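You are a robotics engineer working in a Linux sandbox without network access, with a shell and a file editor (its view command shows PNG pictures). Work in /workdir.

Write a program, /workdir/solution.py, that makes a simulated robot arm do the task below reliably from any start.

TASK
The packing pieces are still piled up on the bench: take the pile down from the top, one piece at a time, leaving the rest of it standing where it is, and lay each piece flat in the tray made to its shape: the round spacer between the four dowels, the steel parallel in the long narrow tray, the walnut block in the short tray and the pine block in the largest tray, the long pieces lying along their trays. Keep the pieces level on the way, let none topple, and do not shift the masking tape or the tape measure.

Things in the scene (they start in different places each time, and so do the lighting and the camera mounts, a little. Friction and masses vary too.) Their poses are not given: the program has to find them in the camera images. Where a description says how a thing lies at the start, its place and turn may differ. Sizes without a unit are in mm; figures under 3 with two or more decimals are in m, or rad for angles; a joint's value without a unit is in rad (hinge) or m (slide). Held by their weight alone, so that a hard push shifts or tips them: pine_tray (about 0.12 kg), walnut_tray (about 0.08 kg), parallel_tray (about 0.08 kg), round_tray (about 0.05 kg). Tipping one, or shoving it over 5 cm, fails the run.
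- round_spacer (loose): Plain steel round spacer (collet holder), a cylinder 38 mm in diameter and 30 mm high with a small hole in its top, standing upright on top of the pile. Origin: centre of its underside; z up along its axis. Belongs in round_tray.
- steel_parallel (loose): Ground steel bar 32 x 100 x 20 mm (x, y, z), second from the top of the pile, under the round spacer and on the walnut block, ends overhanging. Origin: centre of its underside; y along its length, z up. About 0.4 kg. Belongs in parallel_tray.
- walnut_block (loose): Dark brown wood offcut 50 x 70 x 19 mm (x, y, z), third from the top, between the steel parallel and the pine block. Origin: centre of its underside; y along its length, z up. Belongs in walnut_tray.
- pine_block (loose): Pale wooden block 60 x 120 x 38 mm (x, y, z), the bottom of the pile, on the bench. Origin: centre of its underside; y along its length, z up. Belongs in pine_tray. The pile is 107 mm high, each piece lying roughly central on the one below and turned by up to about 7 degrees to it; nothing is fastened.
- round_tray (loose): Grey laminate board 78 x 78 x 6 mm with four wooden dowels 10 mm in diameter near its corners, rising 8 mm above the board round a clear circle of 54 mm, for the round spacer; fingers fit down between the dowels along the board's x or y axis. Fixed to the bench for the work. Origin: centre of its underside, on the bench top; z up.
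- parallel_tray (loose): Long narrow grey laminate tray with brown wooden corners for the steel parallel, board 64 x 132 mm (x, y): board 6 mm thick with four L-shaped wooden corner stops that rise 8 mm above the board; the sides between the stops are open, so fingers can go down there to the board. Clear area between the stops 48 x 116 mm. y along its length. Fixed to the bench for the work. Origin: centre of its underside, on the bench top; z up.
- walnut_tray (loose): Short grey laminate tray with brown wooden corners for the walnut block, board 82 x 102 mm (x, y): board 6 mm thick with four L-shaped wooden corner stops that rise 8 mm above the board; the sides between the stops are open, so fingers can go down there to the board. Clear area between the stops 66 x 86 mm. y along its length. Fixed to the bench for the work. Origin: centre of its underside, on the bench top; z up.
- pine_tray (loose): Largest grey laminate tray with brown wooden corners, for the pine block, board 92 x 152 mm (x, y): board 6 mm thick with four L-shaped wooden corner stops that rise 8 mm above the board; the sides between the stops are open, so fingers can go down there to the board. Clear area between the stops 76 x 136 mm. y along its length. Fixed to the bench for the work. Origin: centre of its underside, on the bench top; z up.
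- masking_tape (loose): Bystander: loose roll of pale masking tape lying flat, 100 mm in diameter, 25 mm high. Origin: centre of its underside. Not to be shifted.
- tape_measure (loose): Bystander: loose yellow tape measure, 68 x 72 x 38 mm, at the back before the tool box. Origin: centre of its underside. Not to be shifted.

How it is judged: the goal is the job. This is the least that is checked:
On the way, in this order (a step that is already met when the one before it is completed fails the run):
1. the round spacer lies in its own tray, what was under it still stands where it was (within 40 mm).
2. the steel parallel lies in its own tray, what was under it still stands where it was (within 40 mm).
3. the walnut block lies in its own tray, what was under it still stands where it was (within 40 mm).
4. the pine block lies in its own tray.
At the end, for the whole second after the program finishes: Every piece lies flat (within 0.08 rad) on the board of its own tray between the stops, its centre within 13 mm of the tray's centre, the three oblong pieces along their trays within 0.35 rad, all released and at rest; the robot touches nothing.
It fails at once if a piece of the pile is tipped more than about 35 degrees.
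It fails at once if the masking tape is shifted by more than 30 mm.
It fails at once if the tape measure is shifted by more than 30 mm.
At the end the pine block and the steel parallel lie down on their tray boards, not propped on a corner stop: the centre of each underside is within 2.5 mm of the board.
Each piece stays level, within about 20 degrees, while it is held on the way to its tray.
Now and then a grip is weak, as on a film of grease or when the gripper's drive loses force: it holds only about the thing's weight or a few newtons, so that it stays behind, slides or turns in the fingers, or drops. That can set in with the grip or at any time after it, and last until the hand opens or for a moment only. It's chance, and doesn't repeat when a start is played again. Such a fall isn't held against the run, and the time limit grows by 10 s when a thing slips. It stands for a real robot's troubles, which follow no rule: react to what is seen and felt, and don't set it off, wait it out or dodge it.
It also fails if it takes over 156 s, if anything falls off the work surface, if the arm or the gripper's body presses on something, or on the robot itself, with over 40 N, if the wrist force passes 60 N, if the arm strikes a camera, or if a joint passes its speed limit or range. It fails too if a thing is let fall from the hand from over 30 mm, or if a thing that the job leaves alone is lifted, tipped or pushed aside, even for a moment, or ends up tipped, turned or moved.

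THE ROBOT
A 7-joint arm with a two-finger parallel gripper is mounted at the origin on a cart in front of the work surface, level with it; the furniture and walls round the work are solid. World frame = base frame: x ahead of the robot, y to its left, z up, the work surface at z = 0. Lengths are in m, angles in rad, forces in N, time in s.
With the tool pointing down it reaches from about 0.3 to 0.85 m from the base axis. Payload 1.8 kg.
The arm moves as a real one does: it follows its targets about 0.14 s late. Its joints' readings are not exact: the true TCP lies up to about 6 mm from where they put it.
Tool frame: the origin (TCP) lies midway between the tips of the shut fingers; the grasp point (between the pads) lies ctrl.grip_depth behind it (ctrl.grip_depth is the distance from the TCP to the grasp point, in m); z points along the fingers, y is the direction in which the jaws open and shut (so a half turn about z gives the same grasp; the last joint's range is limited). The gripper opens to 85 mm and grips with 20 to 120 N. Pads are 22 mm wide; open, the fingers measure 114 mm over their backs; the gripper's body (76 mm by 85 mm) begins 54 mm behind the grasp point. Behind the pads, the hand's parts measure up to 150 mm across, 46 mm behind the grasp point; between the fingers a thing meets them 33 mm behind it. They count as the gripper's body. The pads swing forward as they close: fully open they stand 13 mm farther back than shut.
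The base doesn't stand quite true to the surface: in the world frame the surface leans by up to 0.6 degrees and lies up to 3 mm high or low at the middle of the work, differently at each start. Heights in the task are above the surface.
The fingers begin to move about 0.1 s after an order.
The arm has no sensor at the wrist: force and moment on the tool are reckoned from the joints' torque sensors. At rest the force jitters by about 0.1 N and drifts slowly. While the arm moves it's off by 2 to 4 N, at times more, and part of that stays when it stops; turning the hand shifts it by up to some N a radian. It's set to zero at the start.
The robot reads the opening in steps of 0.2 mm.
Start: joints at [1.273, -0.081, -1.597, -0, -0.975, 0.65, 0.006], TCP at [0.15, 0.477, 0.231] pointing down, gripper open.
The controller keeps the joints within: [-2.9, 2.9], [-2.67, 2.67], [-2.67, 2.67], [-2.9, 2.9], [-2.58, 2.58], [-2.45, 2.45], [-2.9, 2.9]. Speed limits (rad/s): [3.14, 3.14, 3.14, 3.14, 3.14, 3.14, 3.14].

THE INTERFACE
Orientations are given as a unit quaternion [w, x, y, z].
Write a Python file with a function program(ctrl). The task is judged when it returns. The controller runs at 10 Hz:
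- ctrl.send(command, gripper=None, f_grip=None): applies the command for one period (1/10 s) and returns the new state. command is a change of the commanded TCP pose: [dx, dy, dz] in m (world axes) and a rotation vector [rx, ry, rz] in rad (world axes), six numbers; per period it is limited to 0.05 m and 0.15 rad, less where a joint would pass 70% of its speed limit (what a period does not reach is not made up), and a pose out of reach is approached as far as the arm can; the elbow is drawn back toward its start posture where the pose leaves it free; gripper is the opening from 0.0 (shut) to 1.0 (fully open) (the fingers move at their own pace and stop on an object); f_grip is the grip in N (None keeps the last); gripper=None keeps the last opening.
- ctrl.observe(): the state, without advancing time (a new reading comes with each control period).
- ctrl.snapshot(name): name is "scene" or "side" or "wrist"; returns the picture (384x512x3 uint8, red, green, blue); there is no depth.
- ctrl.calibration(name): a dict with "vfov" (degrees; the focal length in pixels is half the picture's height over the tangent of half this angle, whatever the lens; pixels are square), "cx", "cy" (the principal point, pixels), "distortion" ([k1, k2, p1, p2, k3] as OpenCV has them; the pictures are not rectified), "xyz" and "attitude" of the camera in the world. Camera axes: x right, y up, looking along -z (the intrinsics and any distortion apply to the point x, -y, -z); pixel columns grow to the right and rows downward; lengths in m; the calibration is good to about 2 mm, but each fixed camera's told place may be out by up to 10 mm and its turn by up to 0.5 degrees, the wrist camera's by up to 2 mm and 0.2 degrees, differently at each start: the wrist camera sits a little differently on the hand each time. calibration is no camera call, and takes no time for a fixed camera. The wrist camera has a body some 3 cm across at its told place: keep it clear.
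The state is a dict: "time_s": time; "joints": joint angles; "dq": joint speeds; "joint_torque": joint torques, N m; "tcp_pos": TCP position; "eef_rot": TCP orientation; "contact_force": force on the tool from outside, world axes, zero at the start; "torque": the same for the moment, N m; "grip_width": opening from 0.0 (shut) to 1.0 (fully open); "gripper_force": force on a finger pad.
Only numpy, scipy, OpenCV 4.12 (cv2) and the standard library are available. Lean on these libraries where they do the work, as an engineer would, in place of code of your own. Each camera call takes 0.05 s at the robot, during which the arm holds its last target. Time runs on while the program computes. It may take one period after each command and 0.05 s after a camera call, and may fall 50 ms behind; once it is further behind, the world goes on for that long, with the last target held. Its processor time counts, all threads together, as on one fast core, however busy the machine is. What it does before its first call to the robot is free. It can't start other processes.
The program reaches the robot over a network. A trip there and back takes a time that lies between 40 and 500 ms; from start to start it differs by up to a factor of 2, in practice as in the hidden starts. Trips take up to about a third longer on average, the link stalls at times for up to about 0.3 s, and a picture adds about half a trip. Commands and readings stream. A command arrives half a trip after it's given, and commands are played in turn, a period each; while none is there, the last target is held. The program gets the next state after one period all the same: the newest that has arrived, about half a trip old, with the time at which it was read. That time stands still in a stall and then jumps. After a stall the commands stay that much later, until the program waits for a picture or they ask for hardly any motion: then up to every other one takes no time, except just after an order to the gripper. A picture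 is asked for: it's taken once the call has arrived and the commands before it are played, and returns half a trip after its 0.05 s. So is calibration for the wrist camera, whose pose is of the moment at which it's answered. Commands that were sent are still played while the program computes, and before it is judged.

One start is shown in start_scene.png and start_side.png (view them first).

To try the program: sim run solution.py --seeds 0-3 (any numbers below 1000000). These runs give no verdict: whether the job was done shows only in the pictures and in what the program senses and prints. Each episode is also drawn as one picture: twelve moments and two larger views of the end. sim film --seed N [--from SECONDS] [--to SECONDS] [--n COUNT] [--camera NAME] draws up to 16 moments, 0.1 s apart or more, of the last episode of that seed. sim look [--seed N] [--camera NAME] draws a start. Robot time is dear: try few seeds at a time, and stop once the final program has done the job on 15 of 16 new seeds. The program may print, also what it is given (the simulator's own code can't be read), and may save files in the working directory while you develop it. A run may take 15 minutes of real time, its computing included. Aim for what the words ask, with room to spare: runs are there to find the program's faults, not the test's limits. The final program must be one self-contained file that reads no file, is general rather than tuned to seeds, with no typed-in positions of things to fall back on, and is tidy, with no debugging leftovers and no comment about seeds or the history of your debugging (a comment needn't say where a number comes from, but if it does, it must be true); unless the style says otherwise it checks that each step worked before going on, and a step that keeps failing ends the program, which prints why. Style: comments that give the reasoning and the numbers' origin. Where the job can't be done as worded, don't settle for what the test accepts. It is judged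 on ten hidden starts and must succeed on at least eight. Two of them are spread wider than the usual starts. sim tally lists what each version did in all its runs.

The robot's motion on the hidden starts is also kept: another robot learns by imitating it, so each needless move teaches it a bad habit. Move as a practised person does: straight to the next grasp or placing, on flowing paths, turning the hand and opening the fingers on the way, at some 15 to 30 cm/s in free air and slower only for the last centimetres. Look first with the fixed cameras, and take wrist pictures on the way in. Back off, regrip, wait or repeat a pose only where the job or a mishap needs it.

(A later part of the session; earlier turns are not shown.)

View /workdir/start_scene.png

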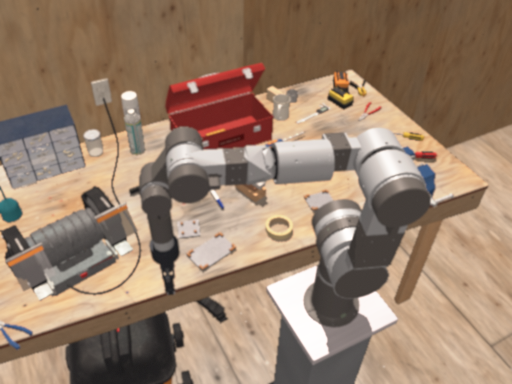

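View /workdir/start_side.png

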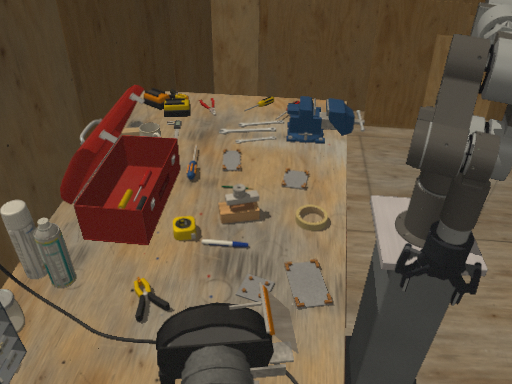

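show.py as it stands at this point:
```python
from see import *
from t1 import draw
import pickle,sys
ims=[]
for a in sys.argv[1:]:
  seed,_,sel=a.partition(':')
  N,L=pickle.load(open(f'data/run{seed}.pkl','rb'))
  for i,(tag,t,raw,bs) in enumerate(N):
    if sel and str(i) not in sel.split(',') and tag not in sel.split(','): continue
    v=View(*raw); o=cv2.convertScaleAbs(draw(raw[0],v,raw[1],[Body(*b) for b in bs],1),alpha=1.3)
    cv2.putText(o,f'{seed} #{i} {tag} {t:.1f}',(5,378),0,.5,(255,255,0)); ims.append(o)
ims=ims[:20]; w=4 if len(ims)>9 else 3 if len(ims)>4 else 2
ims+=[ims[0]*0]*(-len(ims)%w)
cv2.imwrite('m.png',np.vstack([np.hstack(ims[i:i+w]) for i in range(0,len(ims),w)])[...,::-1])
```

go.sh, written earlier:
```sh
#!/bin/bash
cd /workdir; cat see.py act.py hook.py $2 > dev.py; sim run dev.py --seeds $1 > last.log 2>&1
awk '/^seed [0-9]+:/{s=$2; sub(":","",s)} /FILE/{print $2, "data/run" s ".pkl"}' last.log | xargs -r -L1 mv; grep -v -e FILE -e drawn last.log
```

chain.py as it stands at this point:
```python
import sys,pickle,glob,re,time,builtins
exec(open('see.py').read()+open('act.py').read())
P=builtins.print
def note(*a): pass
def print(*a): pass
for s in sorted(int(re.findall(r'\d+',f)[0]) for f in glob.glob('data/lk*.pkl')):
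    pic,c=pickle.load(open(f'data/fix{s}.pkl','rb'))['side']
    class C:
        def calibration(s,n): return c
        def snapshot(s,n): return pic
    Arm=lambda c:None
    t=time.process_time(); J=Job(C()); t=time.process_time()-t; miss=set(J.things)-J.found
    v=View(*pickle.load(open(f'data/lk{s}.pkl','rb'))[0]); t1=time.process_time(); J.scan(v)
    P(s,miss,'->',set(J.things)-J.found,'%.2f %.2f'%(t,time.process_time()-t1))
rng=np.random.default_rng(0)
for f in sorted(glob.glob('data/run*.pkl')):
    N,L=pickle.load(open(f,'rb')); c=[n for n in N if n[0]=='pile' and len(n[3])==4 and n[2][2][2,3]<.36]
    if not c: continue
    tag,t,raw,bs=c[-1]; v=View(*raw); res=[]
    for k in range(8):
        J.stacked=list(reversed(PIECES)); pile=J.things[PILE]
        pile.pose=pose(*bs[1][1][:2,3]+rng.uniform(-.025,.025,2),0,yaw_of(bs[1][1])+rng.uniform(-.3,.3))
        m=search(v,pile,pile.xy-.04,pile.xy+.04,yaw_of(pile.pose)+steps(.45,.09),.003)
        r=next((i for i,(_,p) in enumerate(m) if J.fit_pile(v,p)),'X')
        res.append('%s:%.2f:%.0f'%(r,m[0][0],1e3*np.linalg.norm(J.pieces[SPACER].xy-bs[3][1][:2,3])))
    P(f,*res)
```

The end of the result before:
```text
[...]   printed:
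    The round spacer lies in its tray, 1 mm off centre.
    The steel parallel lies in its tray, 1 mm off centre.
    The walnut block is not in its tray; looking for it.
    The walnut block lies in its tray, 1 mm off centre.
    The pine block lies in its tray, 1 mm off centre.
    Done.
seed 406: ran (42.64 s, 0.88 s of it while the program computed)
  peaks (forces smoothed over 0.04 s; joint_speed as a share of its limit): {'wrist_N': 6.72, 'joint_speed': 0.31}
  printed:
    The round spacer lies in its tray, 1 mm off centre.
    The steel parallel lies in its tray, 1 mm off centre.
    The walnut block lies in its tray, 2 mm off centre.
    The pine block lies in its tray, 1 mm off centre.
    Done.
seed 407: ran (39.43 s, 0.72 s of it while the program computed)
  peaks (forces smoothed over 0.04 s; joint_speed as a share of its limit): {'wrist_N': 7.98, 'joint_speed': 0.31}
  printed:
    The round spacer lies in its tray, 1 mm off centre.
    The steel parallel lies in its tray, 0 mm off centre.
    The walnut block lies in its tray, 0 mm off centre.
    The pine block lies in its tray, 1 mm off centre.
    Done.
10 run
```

```bash
cd /workdir && sim tally | tail -1; sim film --seed 404 --from 6 --to 21 --n 16 --camera wrist
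```

```text
version 16, solution.py as it stands: 10 runs, on seeds 209-210,400-407; peak wrist force 23 N, highest fall 1 mm, largest shift of a thing to be left alone 0 mm
picture: /workdir/pics/part_5_404.png
```

View /workdir/pics/part_5_404.png

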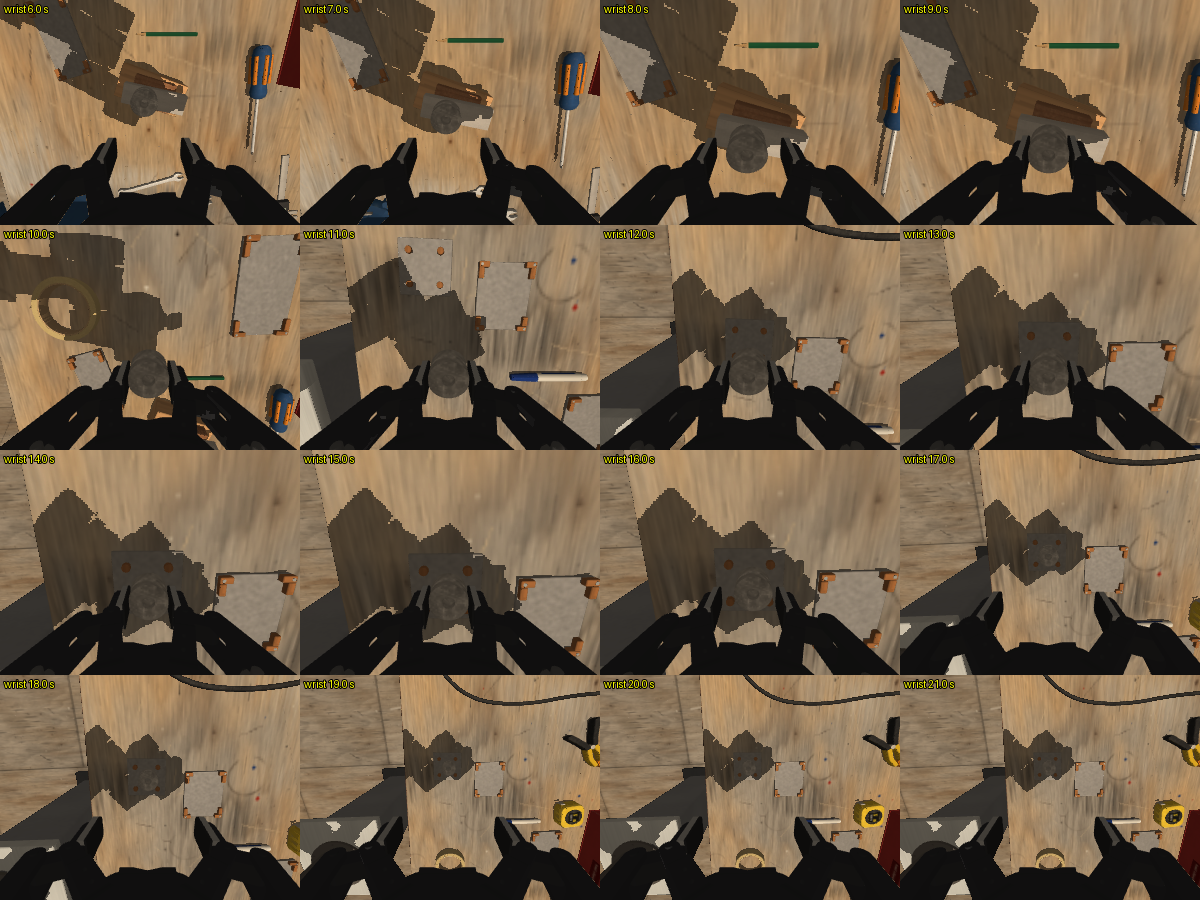

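```bash
cd /workdir && sim film --seed 212 --from 6 --to 21 --n 16 --camera wrist; sim film --seed 402 --from 23 --to 38 --n 16 --camera wrist; sim film --seed 405 --from 26 --to 41 --n 16 --camera wrist; sim film --seed 209 --from 39 --to 54 --n 16 --camera wrist; ./go.sh 404,206; python3 show.py 404 206:1,2,3
```

```text
picture: /workdir/pics/part_6_212.png
picture: /workdir/pics/part_7_402.png
picture: /workdir/pics/part_8_405.png
picture: /workdir/pics/part_9_209.png
seed 404: ran (18.65 s, 1.43 s of it while the program computed)
  peaks (forces smoothed over 0.04 s; joint_speed as a share of its limit): {'wrist_N': 4.77, 'joint_speed': 0.27}
  printed:
    4.5 pile [([570.2, -233.9, -5.7], (159.2), (0.74)), ([573.3, -235.0, 32.3], (163.4), (0.73)), ([575.0, -239.8, 51.3], (167.4), (0.82)), ([560.4, -237.3, 71.3], (167.1), (0.69))]
    7.2 grasp offset [  0.3   0.1 -10.4] 36.7
    10.2 tray [  1.2 -17.4  -1.8] [385.4 320.7  -7.5] 0.96
    10.2 held [ -0.9  -1.7 -11.2   0.    0.    0. ] (0.55, np.True_)
    12.5 seat [-0.000e+00  1.000e+00  7.000e+00  1.567e+03] [(0.91), (0.4)]
    12.5 The round spacer is not in its tray; looking for it.
    14.3 spot [(0.47, [406.0, 305.0, -2.0])]
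    16.4 spot [(0.49, [362.0, 304.0, -2.0])]
    16.4 Stopped: the round spacer is not to be seen lying flat near where it was lost
seed 206: ran (47.48 s, 0.42 s of it while the program computed)
  peaks (forces smoothed over 0.04 s; joint_speed as a share of its limit): {'wrist_N': 10.75, 'joint_speed': 0.37}
  printed:
    3.5 pile [([642.8, 256.4, -6.1], (168.5), (0.94)), ([646.2, 254.7, 31.9], (171.8), (0.96)), ([647.6, 257.1, 50.9], (171.6), (0.98)), ([635.0, 261.6, 70.9], (170.0), (0.69))]
    6.2 grasp offset [ -0.1   0.3 -10.3] 36.7
    9.5 tray [ 5.4  9.3 -3.5] [ 346.2 -327.1   -9.7] 0.99
    9.5 held [ -1.    0.2 -10.1   0.   -0.   -0. ] (0.73, np.True_)
    11.7 seat [-1.000e+00 -2.000e+00  5.000e+00  1.568e+03] [(0.94), (0.86)]
    11.7 The round spacer lies in its tray, 2 mm off centre.
    15.9 pile [([644.4, 255.6, -8.5], (168.0), (0.97)), ([648.3, 253.5, 29.5], (171.3), (0.99)), ([649.6, 256.1, 48.5], (171.3), (1.0))]
    18.4 grasp offset [-0.3 -0.4 -7.5] 31.2
    20.7 tray [ 3.5  1.5 -1.8] [548.4 -30.8  -7.9] 0.91
    20.7 held [-1.   0.2 -8.4 -0.   0.   1. ] (0.96, np.True_)
    22.9 seat [-0.000e+00  1.000e+00  5.000e+00  3.141e+03] [(0.77), (0.95)]
    22.9 The steel parallel lies in its tray, 1 mm off centre.
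    25.7 pile [([643.4, 255.8, -9.5], (168.3), (1.0)), ([647.0, 253.6, 28.5], (171.4), (1.0))]
    28.2 grasp offset [-0.3 -0.4 -5.2] 49.0
    31.5 tray [ 7.2  6.4 -2. ] [ 552.  -345.9   -8.1] 0.86
    31.5 held [-0.3  0.2 -6.2 -0.   0.  -0.8] (0.99, np.True_)
    33.5 seat [-1.000e+00  1.000e+00  5.000e+00 -3.139e+03] [(0.68), (1.0)]
    33.5 The walnut block lies in its tray, 1 mm off centre.
    37.3 pile [([643.6, 255.7, -9.3], (168.2), (1.0))]
    40.0 grasp offset [-0.1 -0.4 -9.5] 59.1
    42.5 tray [ 5.4 -3.3 -3.8] [422.2 236.4  -9.9] 0.95
    42.5 held [ -0.2   0.2 -10.6  -0.    0.   -1.6] (0.93, np.True_)
    44.5 seat [-1.  2.  5.  7.] [(0.82), (0.84)]
    44.5 The pine block lies in its tray, 2 mm off centre.
    45.9 Done.
2 run
```

View /workdir/pics/part_6_212.png

View /workdir/pics/part_7_402.png

View /workdir/pics/part_8_405.png

View /workdir/pics/part_9_209.png

View /workdir/m.png

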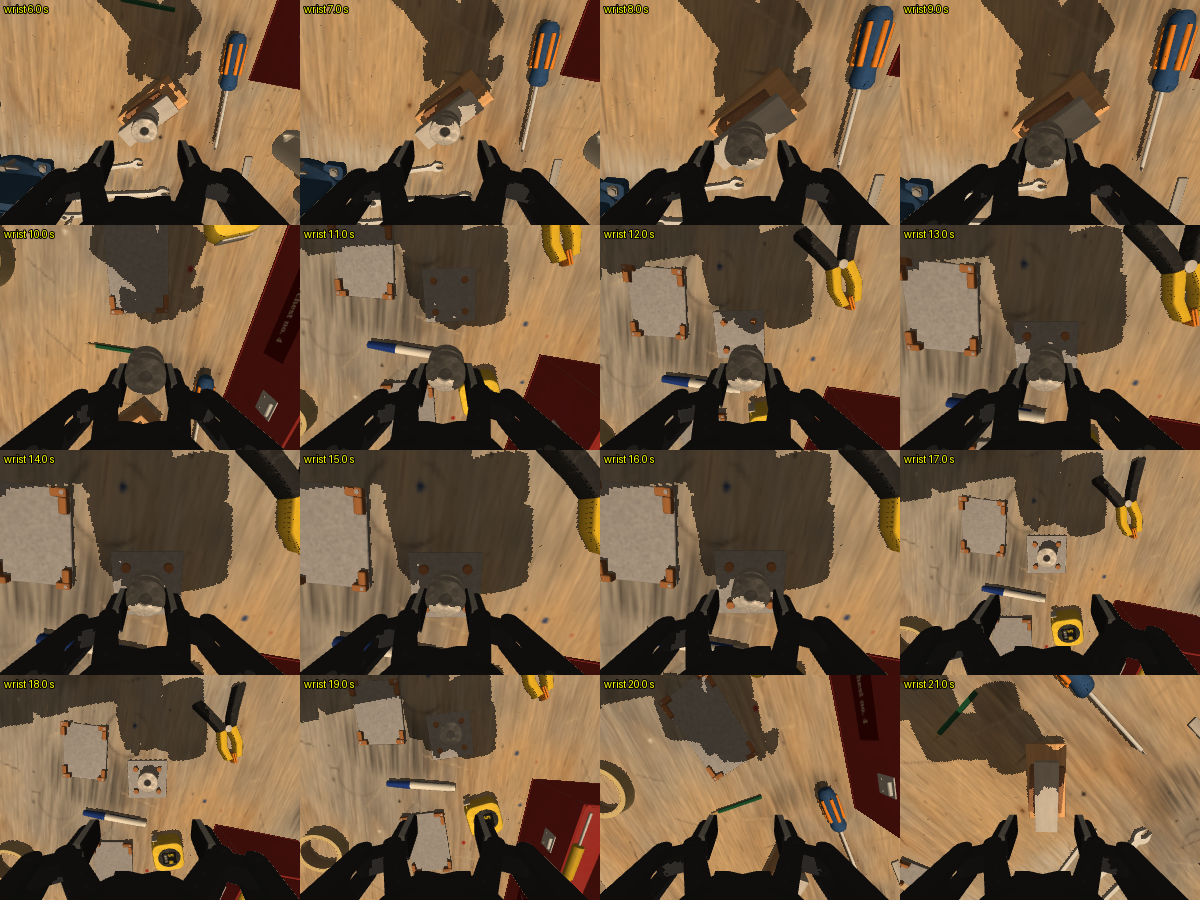

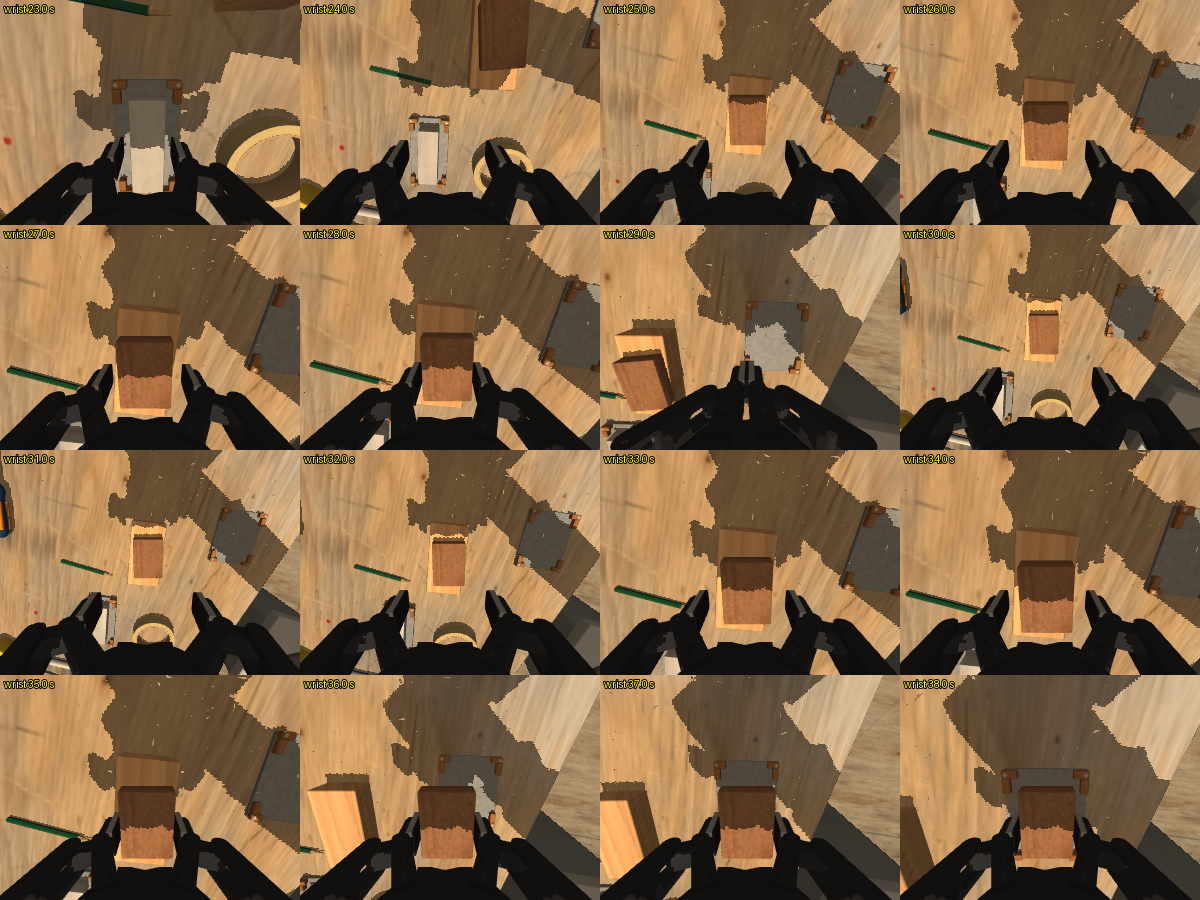

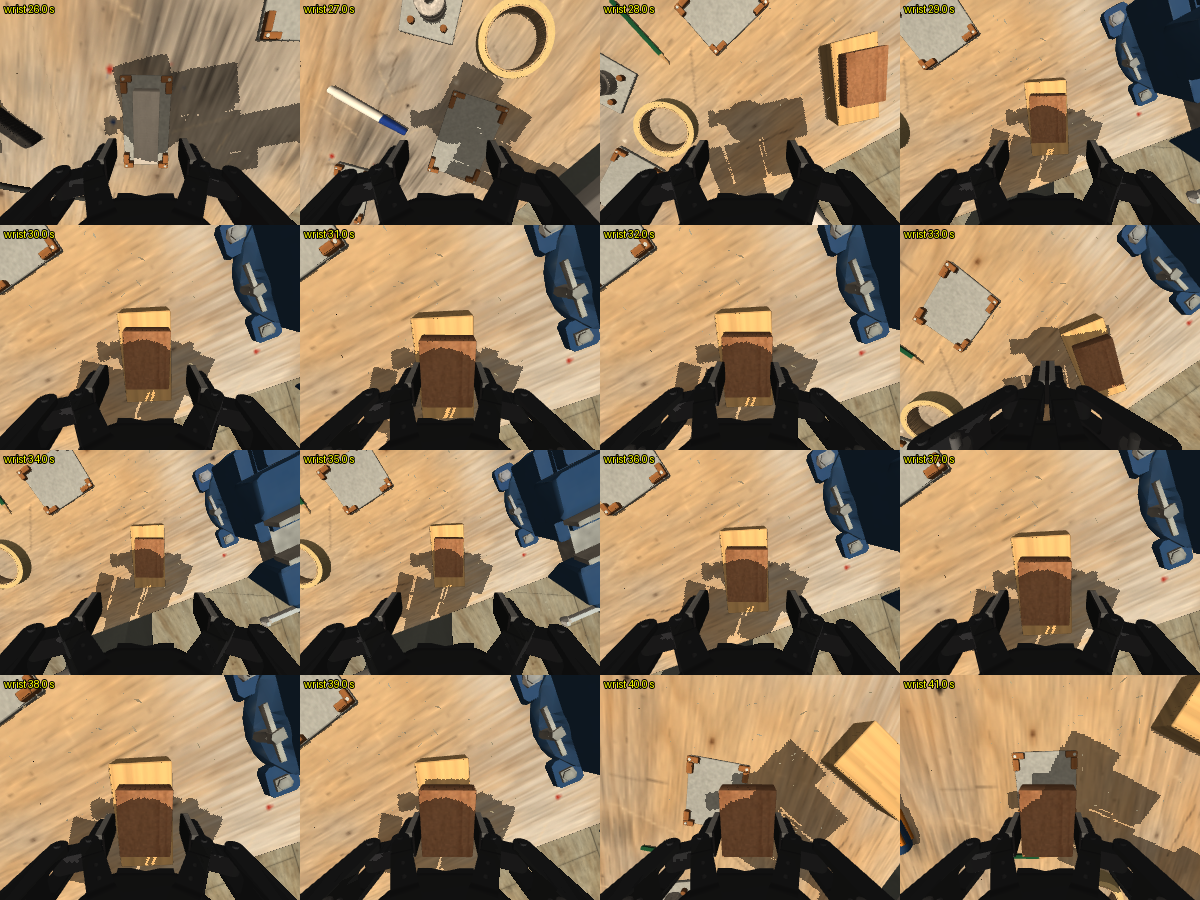

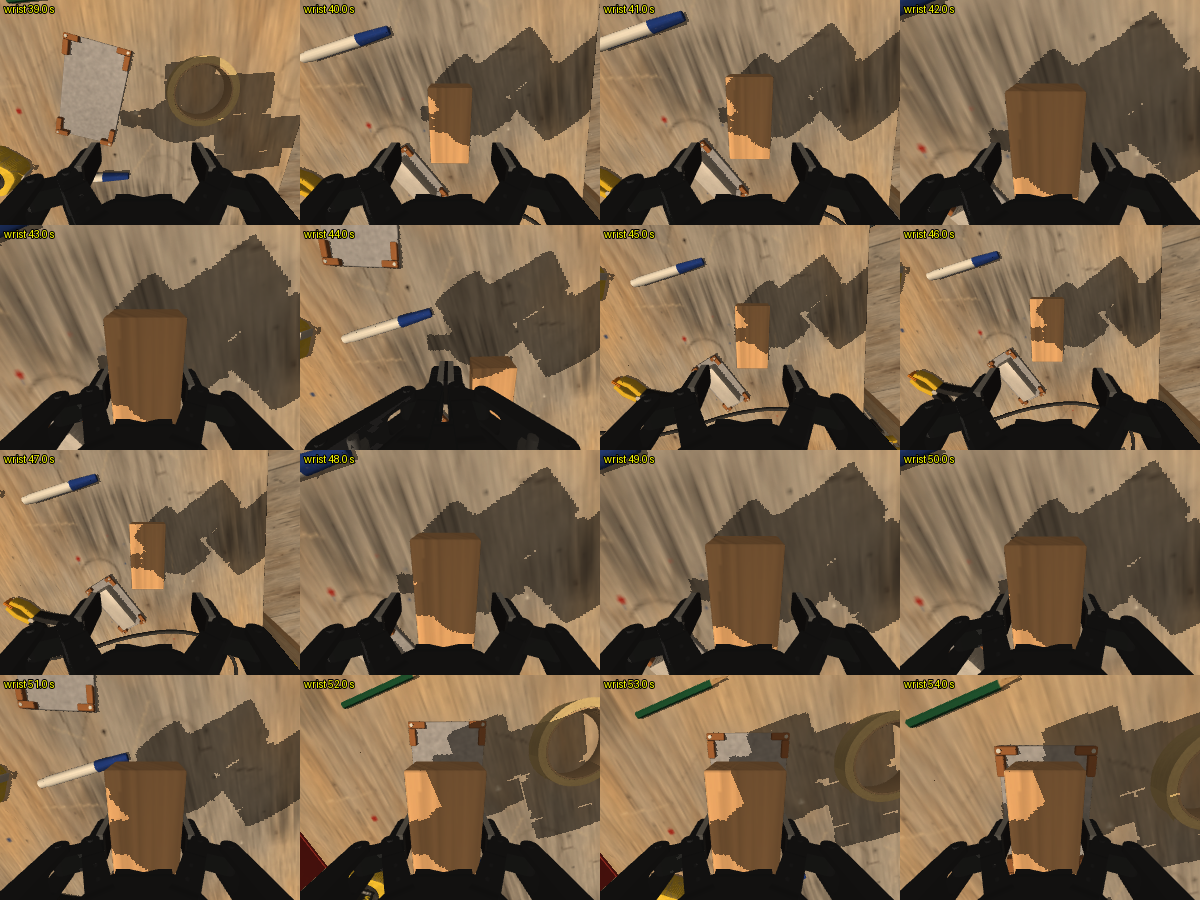

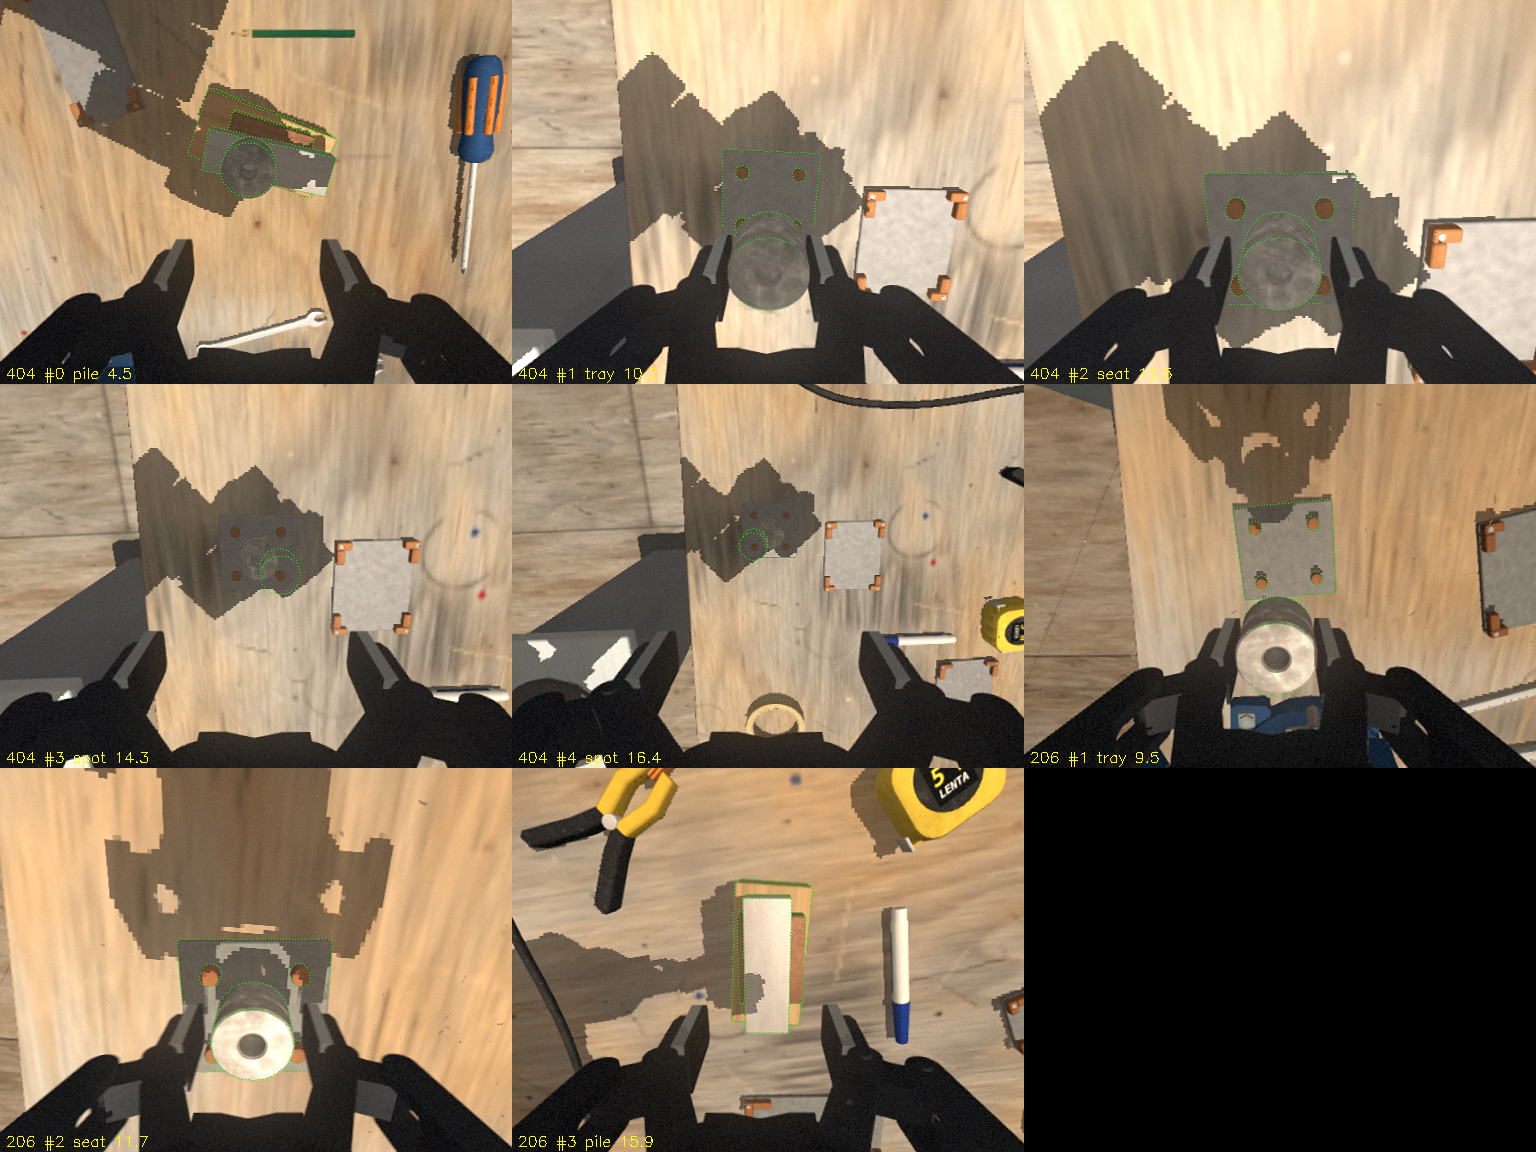

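```bash
cd /workdir && cat > seat.py <<'E'
import sys,pickle,glob,builtins
exec(open('see.py').read()+open('act.py').read())
out={n:[] for n in PIECES}
for f in sorted(glob.glob('data/run*.pkl')):
    N,L=pickle.load(open(f,'rb'))
    for i,(tag,t,raw,bs) in enumerate(N):
        if tag!='seat': continue
        v=View(*raw); n=[k for k in PIECES if abs(PIECES[k][2]-bs[1][0][0][0][:,2].max())<1e-6][0]
        tr,pc=make_tray(n),make_piece(n); tr.pose,pc.pose=bs[0][1],bs[1][1]; B=[tr,pc]
        su=fine_fit(v,B,{b:flat_freedom(b,.002) for b in B})
        prev=N[i-1]; felt=''
        if prev[0]=='tray':
            def H(raw):
                hb=raw[3][0]; R=np.stack([hb[4]-hb[0],hb[2]-hb[0],hb[1]-hb[0]],1); R/=np.linalg.norm(R,axis=0); h=np.eye(4);h[:3,:3]=R;h[:3,3]=hb.mean(0)-.095*R[:,2]; return h
            fp=H(raw)@np.linalg.inv(H(prev[2]))@prev[3][1][1]
            felt=((np.linalg.inv(tr.pose)@fp)[:3,3]*1e3).round(1)
        out[n].append((round(float(su[pc]),2),round(float(su[tr]),2),f[8:-4],((np.linalg.inv(tr.pose)@pc.pose)[:3,3]*1e3).round(1),felt))
for n in out:
    print(n); o=sorted(out[n],key=lambda a:a[0])
    for a in o[:7]: print('  ',*a)
    F=np.array([a[4] for a in o if len(a[4])]); print('   felt z',np.sort(F[:,2]))
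E
python3 seat.py
```

```text
round spacer
   0.39 0.91 404 [-0.1  0.8  6.9] [0.4 1.  7.4]
   0.58 0.96 0 [ 1.9 -3.1  6.9] [ 0.9 -0.3  1.9]
   0.62 0.96 104 [-0.5 -2.3  6. ] [-1.1 -1.1  6.2]
   0.62 0.97 18 [0.2 0.2 6.8] [0.7 0.6 7.6]
   0.69 0.95 20 [-1.  -0.5  6. ] [-0.6 -1.   7.1]
   0.7 0.97 13 [-1.5 -1.   6.2] [-1.6  0.2  6.2]
   0.71 0.91 16 [-2.  -0.3  5.2] [-0.1 -0.8  7.2]
   felt z [ 1.5  1.9  4.   5.1  5.5  5.7  6.2  6.2  6.4  6.6  6.6  6.7  6.8  6.9
  7.   7.1  7.2  7.3  7.4  7.4  7.5  7.6  7.6  7.9  7.9  7.9  8.6 21.8]
steel parallel
   0.77 0.7 6 [ 0.1 -0.2  4.1] [ 0.2 -1.6  8.2]
   0.78 0.75 8 [-2.1  0.4  5.2] [-1.8 -0.4  6.9]
   0.79 0.73 9 [0.5 0.7 4.7] [0.8 0.1 7.3]
   0.8 0.78 10 [-0.   0.5  5.6] [0.3 0.4 6.3]
   0.82 0.75 11 [ 6.5 -1.7  4.6] [ 1.  -0.6  6.6]
   0.83 0.72 7 [-0.4  0.4  5.7] [-0.   0.2  6.2]
   0.86 0.73 3 [-1.6 -0.6  6. ] [-2.3 -1.7  5.8]
   felt z [3.1 4.9 5.8 6.2 6.3 6.4 6.6 6.7 6.8 6.9 6.9 6.9 7.1 7.2 7.3 7.3 7.5 7.7
 7.8 8.2 8.2 8.2 8.3 8.3]
walnut block
   0.92 0.64 23 [-0.2 -0.8  5.6] [-0.1  0.6  6. ]
   0.95 0.67 3 [-4.1  3.   5.3] [-4.1  1.8  3.8]
   0.96 0.66 18 [-1.5  2.5  5.2] [-1.7  2.3  5.9]
   0.96 0.69 21 [-1.9  0.8  5.1] [-2.1  0.4  7.6]
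   0.97 0.72 19 [0.4 2.  4.9] [0.3 1.8 6. ]
   0.97 0.72 20 [ 0.8 -0.9  4.8] [ 0.5 -0.9  7.6]
   0.97 0.65 7 [-0.8  2.   4.9] [-0.7  1.8  5.7]
   felt z [0.7 3.8 4.6 4.9 5.7 5.9 6.  6.  6.3 6.5 6.5 6.6 6.7 6.9 6.9 6.9 7.  7.1
 7.2 7.6 7.6 7.7 7.8 9. ]
pine block
   0.77 0.78 23 [ 1.2 -3.1  5.9] [ 1.6 -0.5  8.2]
   0.8 0.81 105 [-1.1  0.   5.3] [-1.1 -0.2  7.1]
   0.82 0.81 3 [0.2 0.7 5.6] [-0.2  0.6  4.9]
   0.84 0.82 206 [-1.1  1.8  5.4] [-0.8  1.5  6.4]
   0.84 0.82 22 [0.2 0.3 5.1] [ 0.4 -0.5  7.7]
   0.85 0.84 18 [-1.2  0.8  5.1] [-1.2  0.1  6.9]
   0.88 0.85 13 [-0.1  0.3  4.9] [0.3 0.  7.6]
   felt z [1.1 1.6 3.3 4.1 4.9 6.4 6.4 6.5 6.5 6.6 6.7 6.8 6.9 7.1 7.2 7.5 7.5 7.6
 7.7 7.7 7.8 7.8 8.2]
```

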